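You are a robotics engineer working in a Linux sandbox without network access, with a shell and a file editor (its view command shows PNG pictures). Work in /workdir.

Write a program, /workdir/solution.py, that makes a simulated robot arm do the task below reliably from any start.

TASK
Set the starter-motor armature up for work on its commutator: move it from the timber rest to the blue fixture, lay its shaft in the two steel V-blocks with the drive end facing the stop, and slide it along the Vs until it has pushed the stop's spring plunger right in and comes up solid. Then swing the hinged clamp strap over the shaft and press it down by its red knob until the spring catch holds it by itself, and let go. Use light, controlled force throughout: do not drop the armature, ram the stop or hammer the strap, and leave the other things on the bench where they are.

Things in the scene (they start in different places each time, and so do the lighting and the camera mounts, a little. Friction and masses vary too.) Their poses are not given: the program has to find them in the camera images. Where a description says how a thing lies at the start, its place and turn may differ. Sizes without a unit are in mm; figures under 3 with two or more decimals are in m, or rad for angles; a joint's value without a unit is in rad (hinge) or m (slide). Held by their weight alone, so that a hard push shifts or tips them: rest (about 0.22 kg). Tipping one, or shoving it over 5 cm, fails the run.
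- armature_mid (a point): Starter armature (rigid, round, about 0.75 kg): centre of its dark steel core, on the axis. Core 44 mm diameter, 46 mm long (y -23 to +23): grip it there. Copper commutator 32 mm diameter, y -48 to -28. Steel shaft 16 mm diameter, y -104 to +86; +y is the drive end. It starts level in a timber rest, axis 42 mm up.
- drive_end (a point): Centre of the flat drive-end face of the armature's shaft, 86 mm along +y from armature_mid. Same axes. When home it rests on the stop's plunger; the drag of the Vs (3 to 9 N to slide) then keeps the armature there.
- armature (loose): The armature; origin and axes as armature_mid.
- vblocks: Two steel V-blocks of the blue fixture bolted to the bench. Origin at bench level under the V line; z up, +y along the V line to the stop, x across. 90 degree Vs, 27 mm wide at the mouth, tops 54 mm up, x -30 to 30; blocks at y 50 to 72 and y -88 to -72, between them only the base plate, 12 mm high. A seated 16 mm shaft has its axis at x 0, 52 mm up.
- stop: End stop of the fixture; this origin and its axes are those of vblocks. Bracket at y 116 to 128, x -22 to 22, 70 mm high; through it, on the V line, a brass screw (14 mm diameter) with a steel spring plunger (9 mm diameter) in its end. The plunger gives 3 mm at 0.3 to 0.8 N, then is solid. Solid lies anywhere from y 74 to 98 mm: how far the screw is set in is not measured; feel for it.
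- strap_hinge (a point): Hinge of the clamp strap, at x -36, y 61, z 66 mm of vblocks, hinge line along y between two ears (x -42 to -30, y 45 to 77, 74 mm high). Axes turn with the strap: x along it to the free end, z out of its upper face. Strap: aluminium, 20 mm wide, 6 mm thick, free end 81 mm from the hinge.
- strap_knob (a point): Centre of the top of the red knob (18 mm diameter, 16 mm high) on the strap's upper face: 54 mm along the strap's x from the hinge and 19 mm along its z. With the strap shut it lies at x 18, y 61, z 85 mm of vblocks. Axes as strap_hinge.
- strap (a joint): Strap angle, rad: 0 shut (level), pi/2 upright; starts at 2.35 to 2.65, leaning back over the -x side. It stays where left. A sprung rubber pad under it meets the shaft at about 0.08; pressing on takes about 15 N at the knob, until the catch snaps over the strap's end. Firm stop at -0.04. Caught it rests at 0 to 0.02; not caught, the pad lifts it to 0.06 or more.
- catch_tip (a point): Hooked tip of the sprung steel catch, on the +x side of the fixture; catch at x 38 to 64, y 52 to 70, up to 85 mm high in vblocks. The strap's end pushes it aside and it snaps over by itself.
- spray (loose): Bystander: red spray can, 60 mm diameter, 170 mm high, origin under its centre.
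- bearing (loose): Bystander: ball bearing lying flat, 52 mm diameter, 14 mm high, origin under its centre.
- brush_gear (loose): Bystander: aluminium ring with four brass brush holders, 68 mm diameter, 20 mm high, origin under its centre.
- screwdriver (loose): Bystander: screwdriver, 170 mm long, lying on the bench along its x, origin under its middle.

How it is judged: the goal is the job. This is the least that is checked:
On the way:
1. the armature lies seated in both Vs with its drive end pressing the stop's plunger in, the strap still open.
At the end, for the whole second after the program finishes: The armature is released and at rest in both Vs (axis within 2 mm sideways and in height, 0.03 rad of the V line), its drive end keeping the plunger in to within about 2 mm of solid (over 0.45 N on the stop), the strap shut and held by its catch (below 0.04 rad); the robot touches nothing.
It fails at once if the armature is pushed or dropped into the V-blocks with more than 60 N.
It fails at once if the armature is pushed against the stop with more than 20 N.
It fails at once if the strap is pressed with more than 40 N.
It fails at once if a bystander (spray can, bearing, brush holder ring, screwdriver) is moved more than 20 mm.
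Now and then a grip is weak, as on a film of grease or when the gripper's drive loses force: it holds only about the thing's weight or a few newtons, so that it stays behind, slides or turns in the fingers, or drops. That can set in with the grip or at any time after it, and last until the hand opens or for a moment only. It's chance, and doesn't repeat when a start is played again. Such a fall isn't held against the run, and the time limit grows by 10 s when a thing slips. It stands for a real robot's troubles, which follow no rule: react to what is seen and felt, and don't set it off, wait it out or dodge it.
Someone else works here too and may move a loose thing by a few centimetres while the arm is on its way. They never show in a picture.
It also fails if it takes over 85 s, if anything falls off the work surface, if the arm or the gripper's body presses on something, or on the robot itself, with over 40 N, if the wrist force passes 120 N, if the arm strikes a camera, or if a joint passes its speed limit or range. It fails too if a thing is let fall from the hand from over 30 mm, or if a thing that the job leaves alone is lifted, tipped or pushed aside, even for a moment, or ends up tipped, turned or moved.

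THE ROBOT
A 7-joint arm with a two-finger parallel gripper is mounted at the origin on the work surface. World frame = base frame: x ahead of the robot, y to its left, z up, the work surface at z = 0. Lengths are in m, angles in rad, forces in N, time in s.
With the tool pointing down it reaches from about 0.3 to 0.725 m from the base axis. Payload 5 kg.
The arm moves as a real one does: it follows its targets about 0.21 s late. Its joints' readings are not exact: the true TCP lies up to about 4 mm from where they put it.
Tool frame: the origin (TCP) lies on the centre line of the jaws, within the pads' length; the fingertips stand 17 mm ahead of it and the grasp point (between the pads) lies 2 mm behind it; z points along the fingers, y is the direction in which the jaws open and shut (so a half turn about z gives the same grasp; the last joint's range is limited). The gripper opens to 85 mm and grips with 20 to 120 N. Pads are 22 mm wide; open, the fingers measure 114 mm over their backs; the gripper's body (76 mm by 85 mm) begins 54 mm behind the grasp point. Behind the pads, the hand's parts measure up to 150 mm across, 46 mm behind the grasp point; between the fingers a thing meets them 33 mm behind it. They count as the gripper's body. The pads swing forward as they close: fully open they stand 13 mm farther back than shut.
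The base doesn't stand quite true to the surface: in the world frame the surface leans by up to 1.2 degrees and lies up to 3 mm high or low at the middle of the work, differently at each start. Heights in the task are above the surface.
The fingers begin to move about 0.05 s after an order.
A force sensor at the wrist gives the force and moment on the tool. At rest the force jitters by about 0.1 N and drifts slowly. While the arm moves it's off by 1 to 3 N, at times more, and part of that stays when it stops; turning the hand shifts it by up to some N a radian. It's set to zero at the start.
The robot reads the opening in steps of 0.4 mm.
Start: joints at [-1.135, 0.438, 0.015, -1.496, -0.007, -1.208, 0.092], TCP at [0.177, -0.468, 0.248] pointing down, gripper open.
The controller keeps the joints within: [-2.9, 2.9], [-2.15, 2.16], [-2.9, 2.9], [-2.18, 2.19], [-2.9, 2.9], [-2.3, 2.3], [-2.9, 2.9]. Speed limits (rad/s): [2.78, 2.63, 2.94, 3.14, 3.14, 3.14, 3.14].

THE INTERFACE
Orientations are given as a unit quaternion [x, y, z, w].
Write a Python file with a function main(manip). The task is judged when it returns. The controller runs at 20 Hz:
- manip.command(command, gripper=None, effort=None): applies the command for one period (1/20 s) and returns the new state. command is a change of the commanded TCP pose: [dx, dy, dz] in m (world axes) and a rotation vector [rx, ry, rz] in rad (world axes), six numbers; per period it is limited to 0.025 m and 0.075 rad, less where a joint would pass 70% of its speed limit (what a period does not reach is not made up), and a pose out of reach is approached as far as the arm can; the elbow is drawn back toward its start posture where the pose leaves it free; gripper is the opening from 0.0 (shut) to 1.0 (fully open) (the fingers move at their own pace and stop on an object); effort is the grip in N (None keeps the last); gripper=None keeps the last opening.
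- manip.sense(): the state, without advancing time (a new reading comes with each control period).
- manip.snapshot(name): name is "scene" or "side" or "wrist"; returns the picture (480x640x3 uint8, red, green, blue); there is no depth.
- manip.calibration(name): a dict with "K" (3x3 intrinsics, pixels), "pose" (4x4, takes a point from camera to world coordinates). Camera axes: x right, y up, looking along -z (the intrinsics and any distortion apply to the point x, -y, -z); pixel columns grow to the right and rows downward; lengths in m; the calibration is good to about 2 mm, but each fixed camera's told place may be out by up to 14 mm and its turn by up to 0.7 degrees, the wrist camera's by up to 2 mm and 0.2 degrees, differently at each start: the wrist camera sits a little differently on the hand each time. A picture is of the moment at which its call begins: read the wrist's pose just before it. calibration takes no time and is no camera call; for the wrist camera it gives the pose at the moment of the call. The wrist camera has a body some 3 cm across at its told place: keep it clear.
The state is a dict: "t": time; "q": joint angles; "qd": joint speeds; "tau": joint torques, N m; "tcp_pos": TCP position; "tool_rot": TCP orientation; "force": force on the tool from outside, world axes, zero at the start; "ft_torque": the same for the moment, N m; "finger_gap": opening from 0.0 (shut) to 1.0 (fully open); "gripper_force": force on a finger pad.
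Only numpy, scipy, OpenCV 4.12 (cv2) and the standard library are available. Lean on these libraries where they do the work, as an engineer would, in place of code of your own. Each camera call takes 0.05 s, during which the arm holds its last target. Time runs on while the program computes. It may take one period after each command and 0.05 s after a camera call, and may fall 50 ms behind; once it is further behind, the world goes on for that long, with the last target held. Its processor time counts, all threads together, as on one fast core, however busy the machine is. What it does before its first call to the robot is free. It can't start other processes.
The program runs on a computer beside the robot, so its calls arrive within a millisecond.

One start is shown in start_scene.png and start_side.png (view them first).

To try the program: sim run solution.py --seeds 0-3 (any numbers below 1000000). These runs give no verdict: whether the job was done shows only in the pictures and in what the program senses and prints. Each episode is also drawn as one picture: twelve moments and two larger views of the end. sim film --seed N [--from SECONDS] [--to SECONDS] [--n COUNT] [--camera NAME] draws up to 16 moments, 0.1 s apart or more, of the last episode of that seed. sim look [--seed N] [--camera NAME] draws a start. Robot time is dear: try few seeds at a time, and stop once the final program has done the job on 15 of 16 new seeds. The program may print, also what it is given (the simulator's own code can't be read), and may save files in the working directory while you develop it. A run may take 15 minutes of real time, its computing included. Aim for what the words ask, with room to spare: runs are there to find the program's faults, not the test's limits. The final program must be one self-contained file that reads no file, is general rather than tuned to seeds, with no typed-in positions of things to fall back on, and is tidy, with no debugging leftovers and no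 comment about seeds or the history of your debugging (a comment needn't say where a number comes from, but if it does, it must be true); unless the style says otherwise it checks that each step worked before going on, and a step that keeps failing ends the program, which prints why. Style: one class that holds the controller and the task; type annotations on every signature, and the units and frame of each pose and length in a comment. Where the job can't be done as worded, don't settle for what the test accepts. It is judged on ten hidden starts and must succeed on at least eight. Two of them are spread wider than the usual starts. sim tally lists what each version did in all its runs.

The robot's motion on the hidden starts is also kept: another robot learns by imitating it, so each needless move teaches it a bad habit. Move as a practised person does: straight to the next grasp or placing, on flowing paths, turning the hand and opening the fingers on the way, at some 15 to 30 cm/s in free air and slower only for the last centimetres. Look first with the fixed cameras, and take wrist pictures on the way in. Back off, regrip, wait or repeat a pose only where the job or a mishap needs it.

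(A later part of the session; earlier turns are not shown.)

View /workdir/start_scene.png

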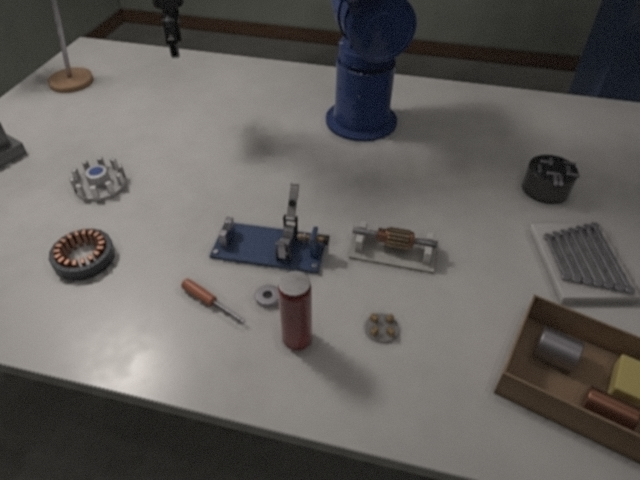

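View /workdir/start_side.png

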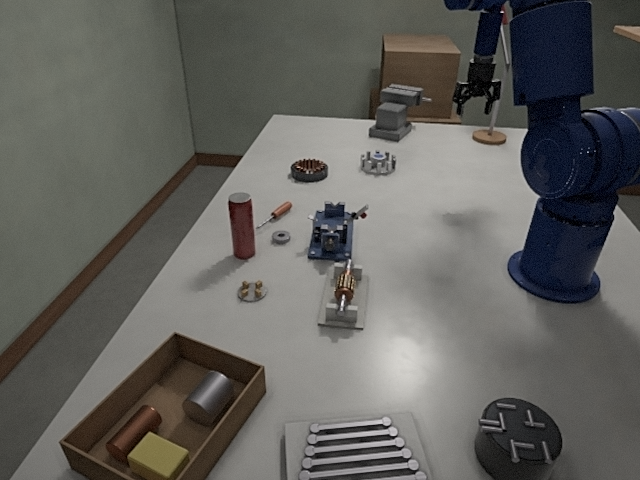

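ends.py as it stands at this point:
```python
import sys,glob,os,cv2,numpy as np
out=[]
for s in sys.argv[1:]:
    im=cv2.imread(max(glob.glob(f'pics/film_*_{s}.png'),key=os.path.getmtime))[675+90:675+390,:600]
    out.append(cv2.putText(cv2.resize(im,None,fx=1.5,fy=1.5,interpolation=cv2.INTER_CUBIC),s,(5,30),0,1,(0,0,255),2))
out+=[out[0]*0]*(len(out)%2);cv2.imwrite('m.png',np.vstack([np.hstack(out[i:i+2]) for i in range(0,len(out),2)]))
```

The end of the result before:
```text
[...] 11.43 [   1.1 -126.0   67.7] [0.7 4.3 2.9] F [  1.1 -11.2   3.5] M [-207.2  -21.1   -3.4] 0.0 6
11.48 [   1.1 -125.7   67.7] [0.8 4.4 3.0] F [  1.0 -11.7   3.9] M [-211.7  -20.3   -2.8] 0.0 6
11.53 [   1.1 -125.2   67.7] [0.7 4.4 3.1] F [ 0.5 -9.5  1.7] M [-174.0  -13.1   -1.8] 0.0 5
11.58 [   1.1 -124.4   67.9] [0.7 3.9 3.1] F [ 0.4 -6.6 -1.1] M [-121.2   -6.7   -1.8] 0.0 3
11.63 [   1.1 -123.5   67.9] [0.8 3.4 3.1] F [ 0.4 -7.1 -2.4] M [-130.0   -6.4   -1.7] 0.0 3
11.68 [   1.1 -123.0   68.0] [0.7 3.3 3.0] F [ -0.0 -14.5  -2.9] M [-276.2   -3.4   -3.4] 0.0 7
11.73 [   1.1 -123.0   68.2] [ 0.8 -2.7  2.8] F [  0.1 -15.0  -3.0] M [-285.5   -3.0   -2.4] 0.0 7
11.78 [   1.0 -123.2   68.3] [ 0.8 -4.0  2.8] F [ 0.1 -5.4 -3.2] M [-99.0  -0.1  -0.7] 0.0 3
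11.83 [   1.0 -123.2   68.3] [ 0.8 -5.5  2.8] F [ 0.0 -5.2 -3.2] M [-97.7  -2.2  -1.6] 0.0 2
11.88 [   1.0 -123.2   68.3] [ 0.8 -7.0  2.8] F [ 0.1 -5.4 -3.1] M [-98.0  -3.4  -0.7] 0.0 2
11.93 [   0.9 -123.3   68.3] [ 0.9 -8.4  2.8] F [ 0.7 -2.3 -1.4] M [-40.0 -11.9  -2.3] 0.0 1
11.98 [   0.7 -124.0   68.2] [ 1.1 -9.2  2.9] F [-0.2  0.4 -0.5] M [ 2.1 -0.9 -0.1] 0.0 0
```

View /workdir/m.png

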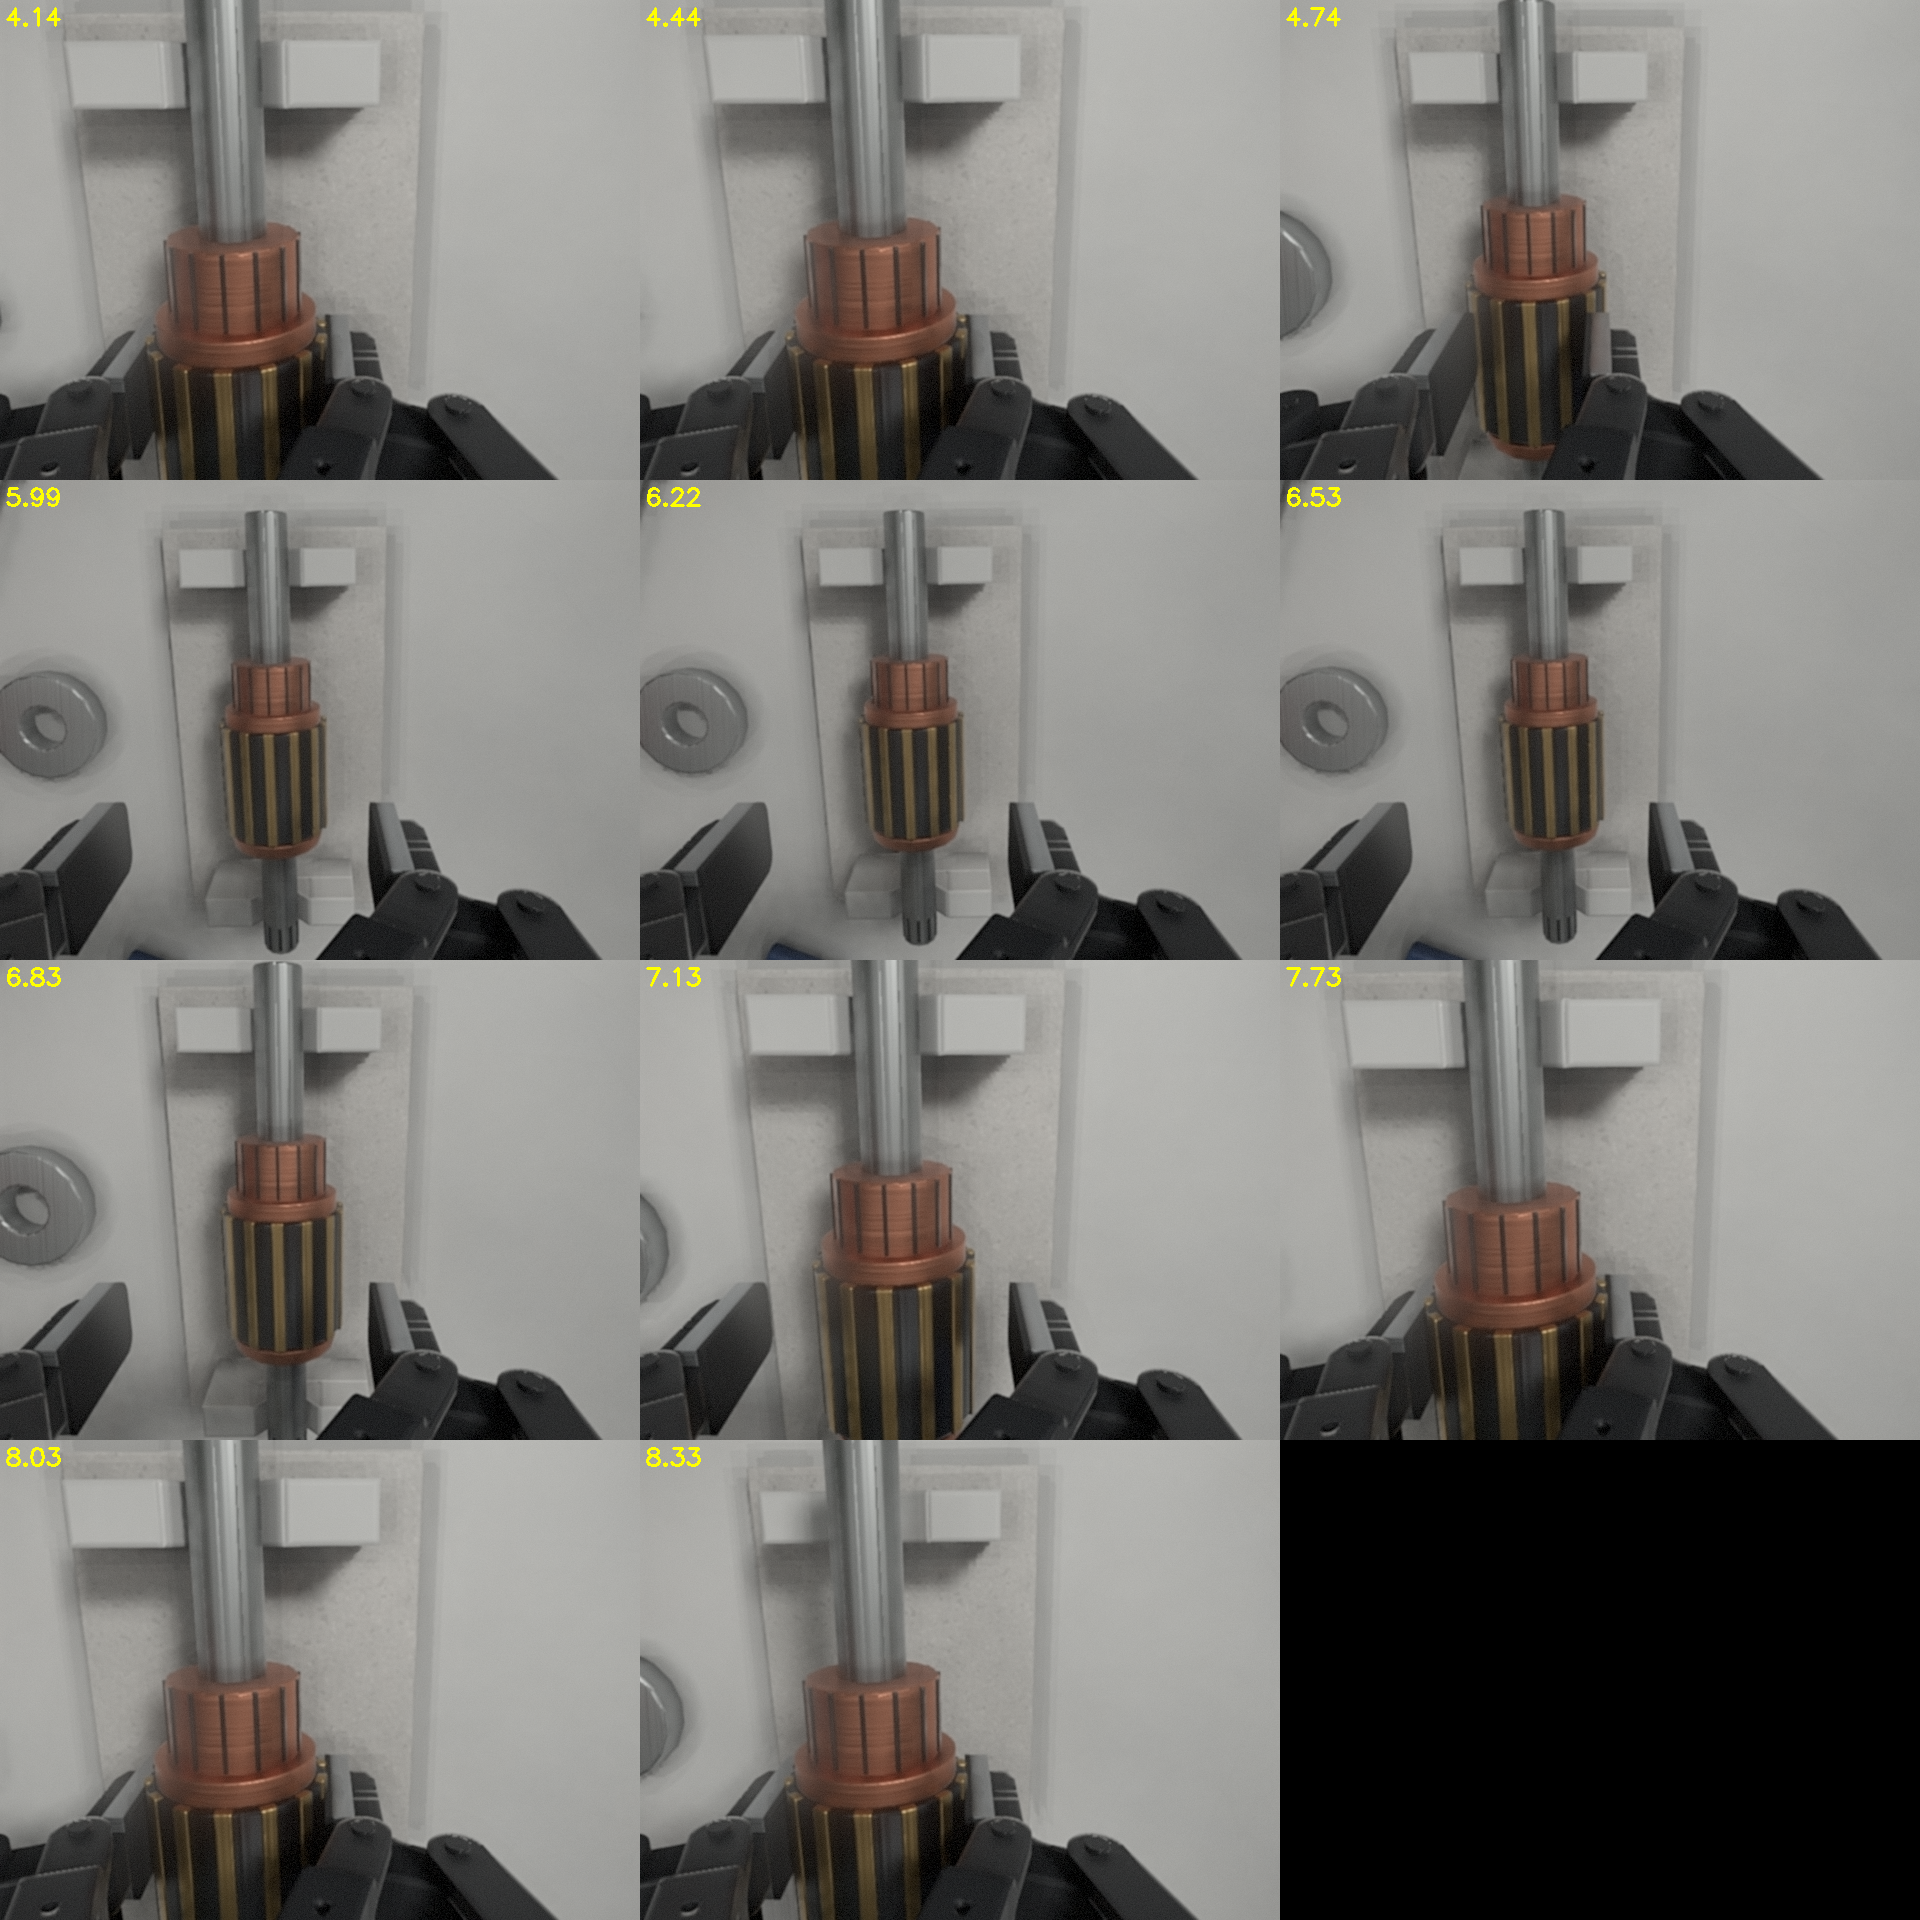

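```bash
cd /workdir && cat > f.py <<'E'
def _t(j):
    j.reach();j.grip();ok=j.travel([at_height(j.target,j.target[2]+.03)],look=True);j.arrive(.003);j.look()
    print('lifted',j.force(),j.gap()*1e3,j.slipping(),_P(np.linalg.inv(j.gripped)@j.held));raise RuntimeError('end')
ArmatureJob.transfer=_t
E
cat solution.py harness.py f.py > dev.py; for i in 1 2 3; do sim run dev.py --seeds 305 | grep "lifted\|ran"; done
```

```text
seed 305: ran (6.25 s, 0.3 s of it while the program computed)
    lifted [-0.9 -0.0 -7.2] 43.308196721311475 False [ 0.0 -0.0  0.0 -0.0  0.0  0.0]
    lf.transfer()) and self.get_behind_shaft() and self.push_home():
        print('lifted',j.force(),j.gap()*1e3,j.slipping(),_P(np.linalg.inv(j.gripped)@j.held));raise RuntimeError('end')
seed 305: ran (6.22 s, 0.28 s of it while the program computed)
    lifted [-0.6 -0.1 -7.5] 43.308196721311475 False [-0.0  0.0 -0.0 -0.0  0.0  0.0]
    lf.transfer()) and self.get_behind_shaft() and self.push_home():
        print('lifted',j.force(),j.gap()*1e3,j.slipping(),_P(np.linalg.inv(j.gripped)@j.held));raise RuntimeError('end')
seed 305: ran (6.2 s, 0.25 s of it while the program computed)
    lifted [-0.3 -0.1 -7.5] 43.308196721311475 False [ 0.0 -0.0 -0.0 -0.0 -0.0 -0.0]
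    lf.transfer()) and self.get_behind_shaft() and self.push_home():
        print('lifted',j.force(),j.gap()*1e3,j.slipping(),_P(np.linalg.inv(j.gripped)@j.held));raise RuntimeError('end')
```

```bash
cd /workdir && md5sum solution.py; awk 'length>120{print FNR}' solution.py; grep -n -i "seed\|debug\|todo\|open(\|pickle" solution.py; sim run solution.py --seeds 400-407 | grep -v "printed:\|drawn" | sed 's/peaks.*limit)://'; python3 ends.py 400 401 402 403 404 405 406 407
```

View /workdir/m.png

```text
6c55327feadf678c7b1d5110a39453dd  solution.py
seed 400: ran (22.39 s, 0.24 s of it while the program computed)
   {'wrist_N': 19.0, 'joint_speed': 0.25}
    The armature is home and clamped.
seed 401: ran (26.8 s, 0.3 s of it while the program computed)
   {'wrist_N': 19.27, 'joint_speed': 0.33}
    The armature is home and clamped.
seed 402: ran (25.17 s, 0.32 s of it while the program computed)
   {'wrist_N': 21.14, 'joint_speed': 0.26}
    The armature is home and clamped.
seed 403: ran (25.21 s, 0.26 s of it while the program computed)
   {'wrist_N': 21.72, 'joint_speed': 0.26}
    The armature is home and clamped.
seed 404: ran (26.47 s, 0.32 s of it while the program computed)
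   {'wrist_N': 26.5, 'joint_speed': 0.34}
    The armature is home and clamped.
seed 405: ran (23.78 s, 0.28 s of it while the program computed)
   {'wrist_N': 22.99, 'joint_speed': 0.27}
    The armature is home and clamped.
seed 406: ran (25.9 s, 0.25 s of it while the program computed)
   {'wrist_N': 20.42, 'joint_speed': 0.3}
    The armature is home and clamped.
seed 407: ran (26.75 s, 0.3 s of it while the program computed)
   {'wrist_N': 25.1, 'joint_speed': 0.33}
    The armature is home and clamped.
8 run
```

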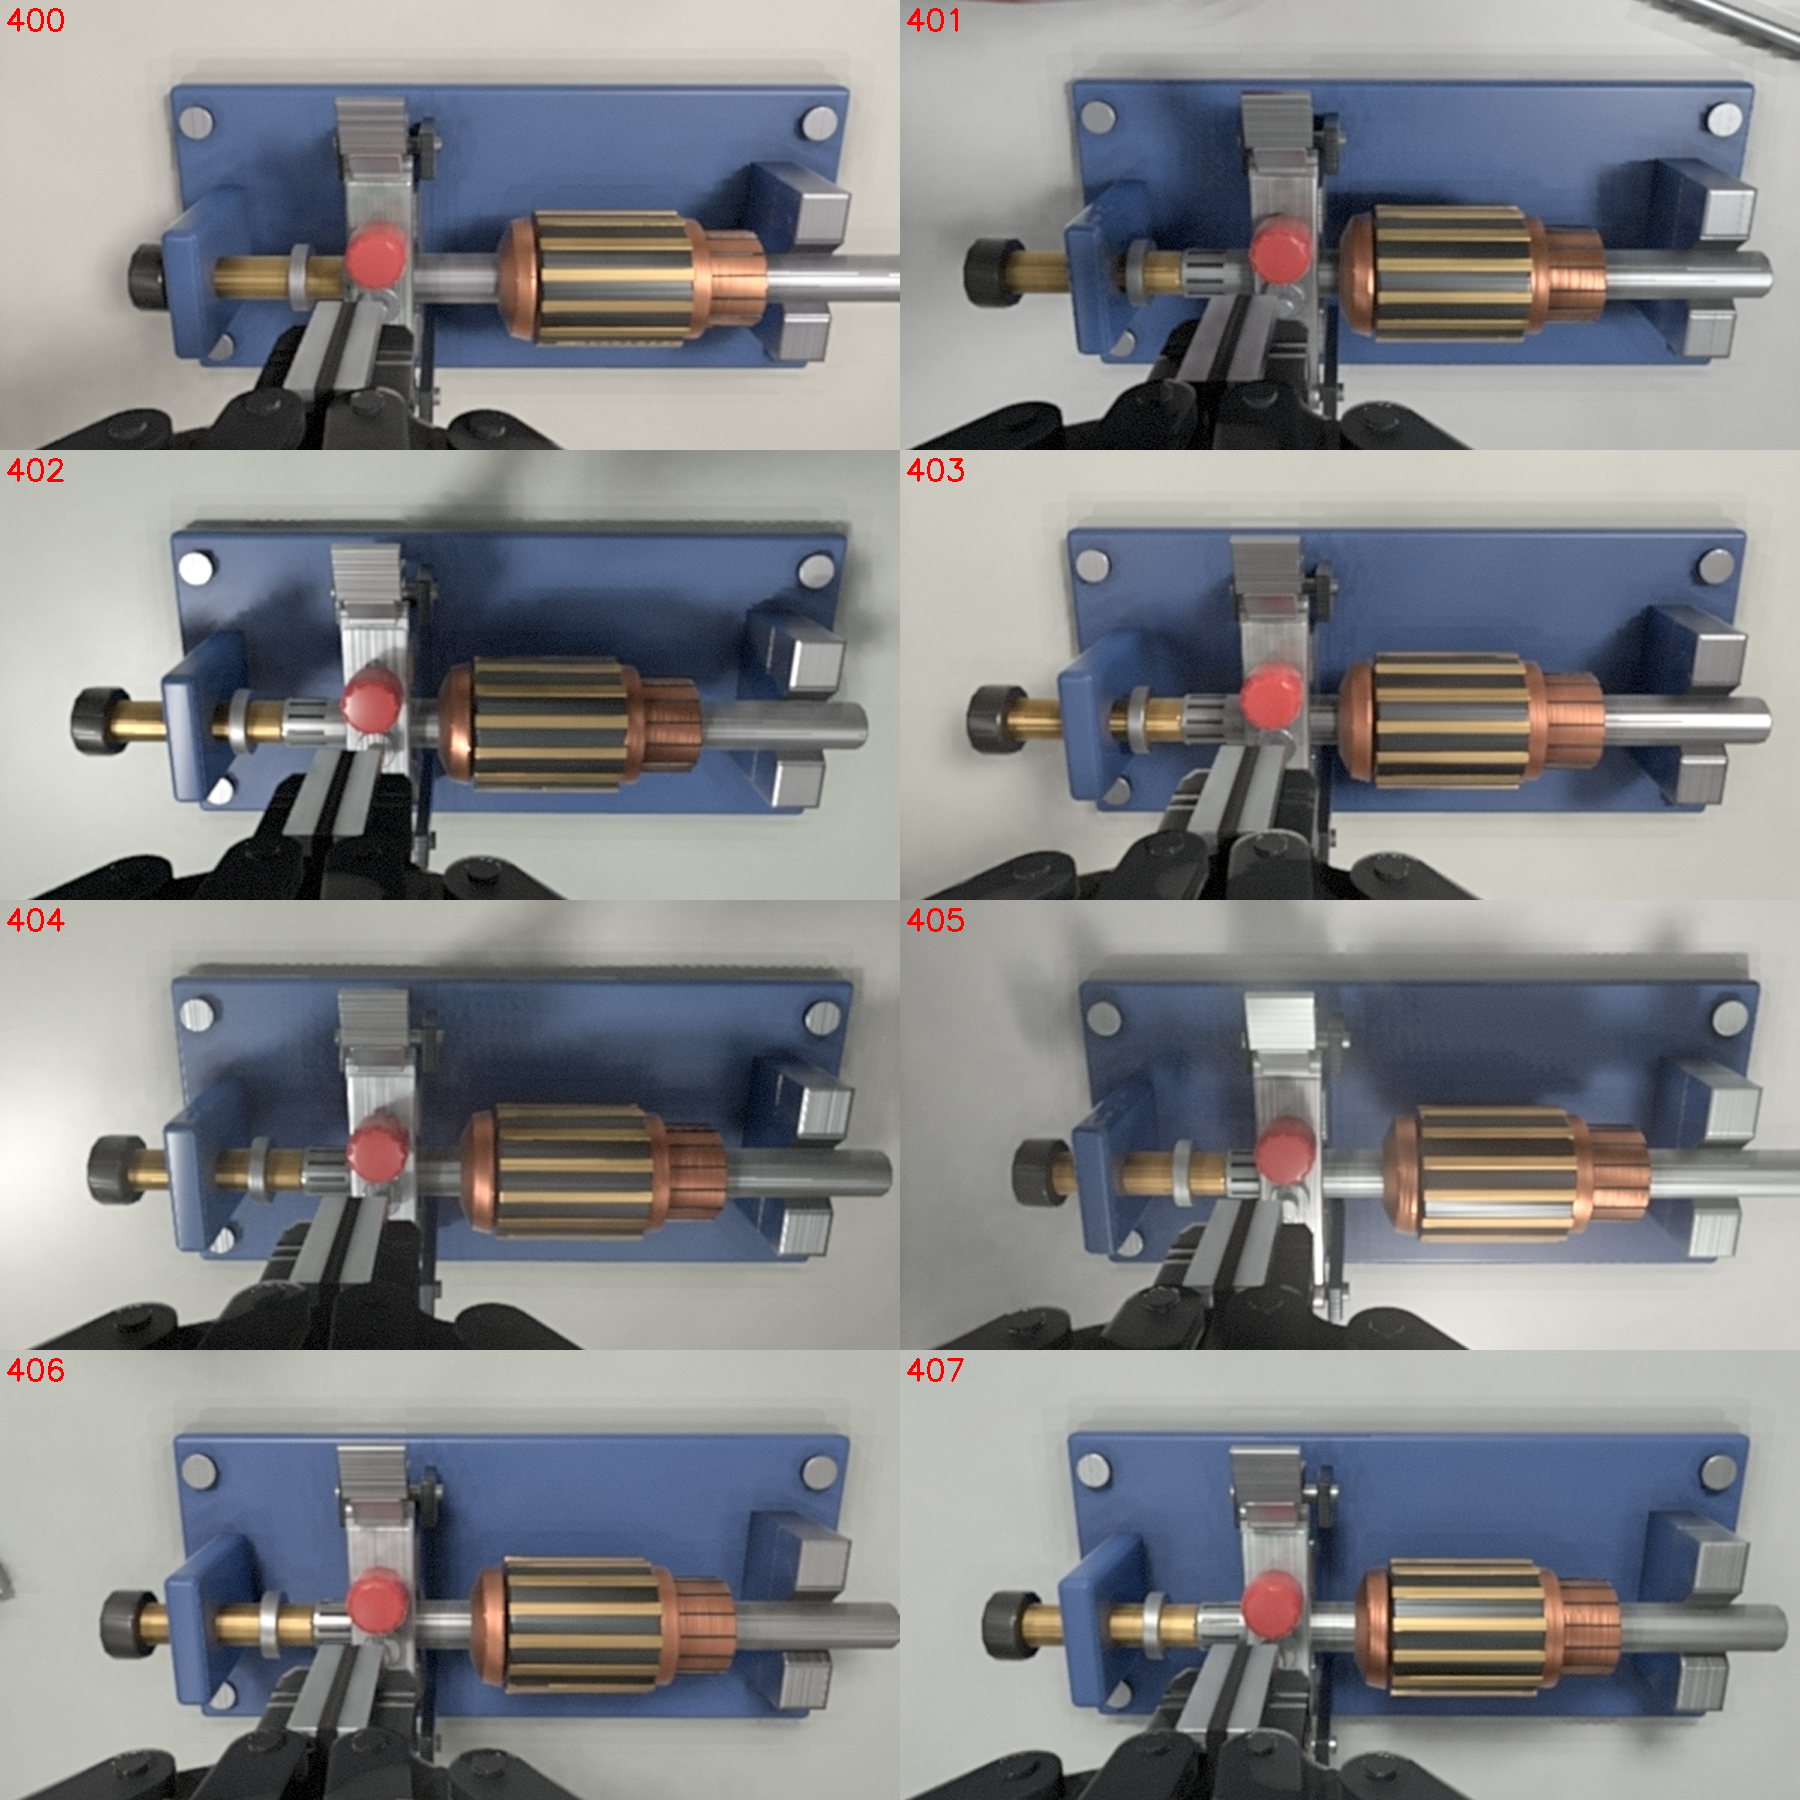

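```bash
cd /workdir && sim run solution.py --seeds 408-415 | grep -v "printed:\|drawn" | sed 's/peaks.*limit)://'; python3 ends.py 408 409 410 411 412 413 414 415; sim tally; md5sum solution.py
```

View /workdir/m.png

```text
seed 408: ran (24.91 s, 0.26 s of it while the program computed)
   {'wrist_N': 20.75, 'joint_speed': 0.32}
    The armature is home and clamped.
seed 409: ran (24.71 s, 0.26 s of it while the program computed)
   {'wrist_N': 20.42, 'joint_speed': 0.37}
    The armature is home and clamped.
seed 410: ran (25.47 s, 0.38 s of it while the program computed)
   {'wrist_N': 26.57, 'joint_speed': 0.32}
    The armature is home and clamped.
seed 411: ran (25.13 s, 0.28 s of it while the program computed)
   {'wrist_N': 20.35, 'joint_speed': 0.28}
    The armature is home and clamped.
seed 412: ran (27.4 s, 0.3 s of it while the program computed)
   {'wrist_N': 19.83, 'joint_speed': 0.31}
    The armature is home and clamped.
seed 413: ran (30.01 s, 0.41 s of it while the program computed)
   {'wrist_N': 20.55, 'joint_speed': 0.36}
    The armature slipped.
    The armature is home and clamped.
seed 414: ran (25.68 s, 0.23 s of it while the program computed)
   {'wrist_N': 18.07, 'joint_speed': 0.33}
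    The armature is home and clamped.
seed 415: ran (24.19 s, 0.24 s of it while the program computed)
   {'wrist_N': 19.68, 'joint_speed': 0.34}
    The armature is home and clamped.
8 run
versions 1-12: 38 runs
version 13, dev.py: 1 runs, on seeds 16; peak wrist force 18 N, highest fall 0 mm, largest shift of a thing to be left alone 1 mm
version 14, dev.py: 1 runs, on seeds 17; peak wrist force 21 N, highest fall 32 mm, largest shift of a thing to be left alone 0 mm
version 15, dev.py: 1 runs, on seeds 18; peak wrist force 26 N, highest fall 0 mm, largest shift of a thing to be left alone 1 mm
version 16, solution.py: 8 runs, on seeds 100-107; peak wrist force 27 N, highest fall 0 mm, largest shift of a thing to be left alone 2 mm
version 17, dev.py: 1 runs, on seeds 100; peak wrist force 1 N, highest fall 0 mm, largest shift of a thing to be left alone 0 mm
version 18, solution.py: 8 runs, on seeds 200-207; peak wrist force 30 N, highest fall 0 mm, largest shift of a thing to be left alone 1 mm
version 19, dev.py: 1 runs, on seeds 201; peak wrist force 8 N, highest fall 0 mm, largest shift of a thing to be left alone 1 mm
version 20, solution.py: 8 runs, on seeds 201,300-306; peak wrist force 31 N, highest fall 0 mm, largest shift of a thing to be left alone 5 mm
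version 21, dev.py: 2 runs, on seeds 304,306; peak wrist force 32 N, highest fall 0 mm, largest shift of a thing to be left alone 1 mm
version 22, dev.py: 2 runs, on seeds 305-306; peak wrist force 30 N, highest fall 0 mm, largest shift of a thing to be left alone 3 mm
version 23, dev.py: 3 runs, on seeds 305; peak wrist force 9 N, highest fall 0 mm, largest shift of a thing to be left alone 2 mm
version 24, solution.py as it stands: 16 runs, on seeds 400-415; peak wrist force 27 N, highest fall 0 mm, largest shift of a thing to be left alone 4 mm
6c55327feadf678c7b1d5110a39453dd  solution.py
```

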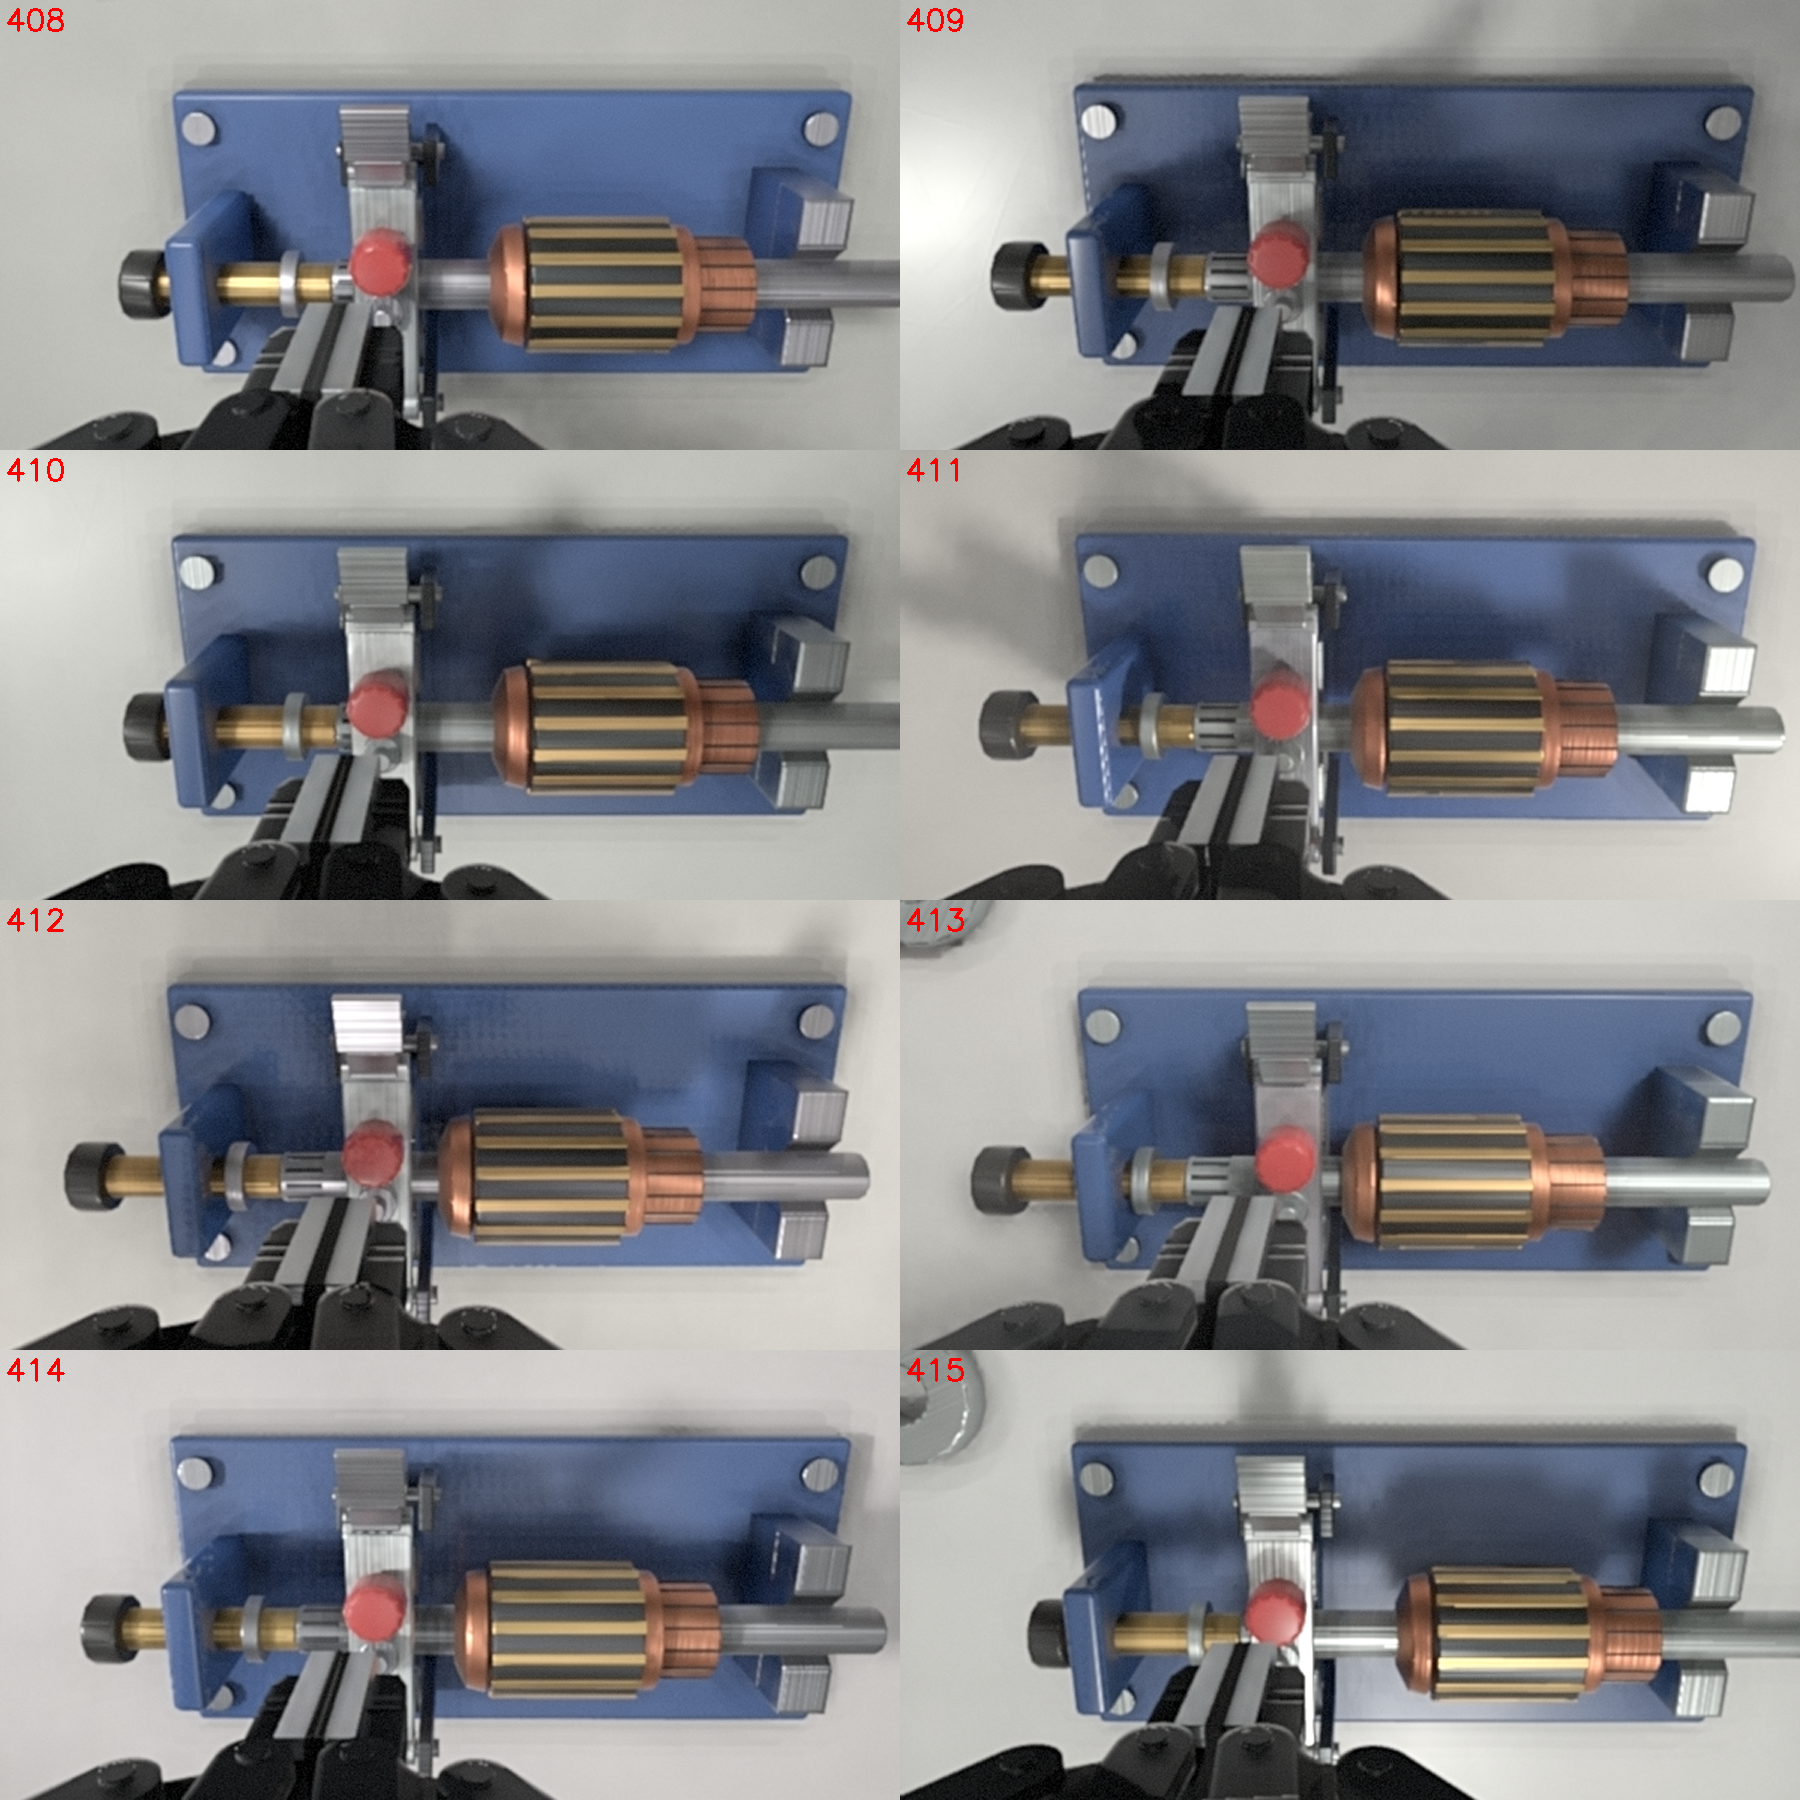

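```bash
cd /workdir && sim film --seed 413 --from 3.5 --to 10 --n 12 --camera wrist; cp pics/$(ls -t pics | head -1) m.png
```

View /workdir/m.png

```text
picture: /workdir/pics/part_5_413.png
```

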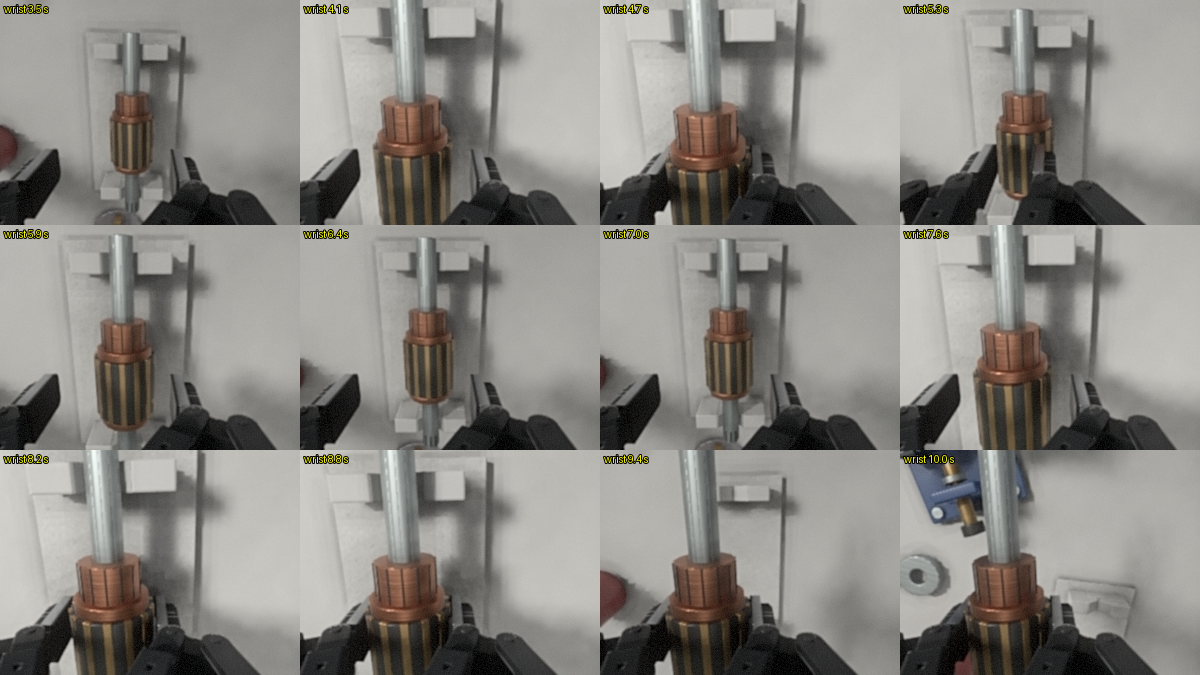

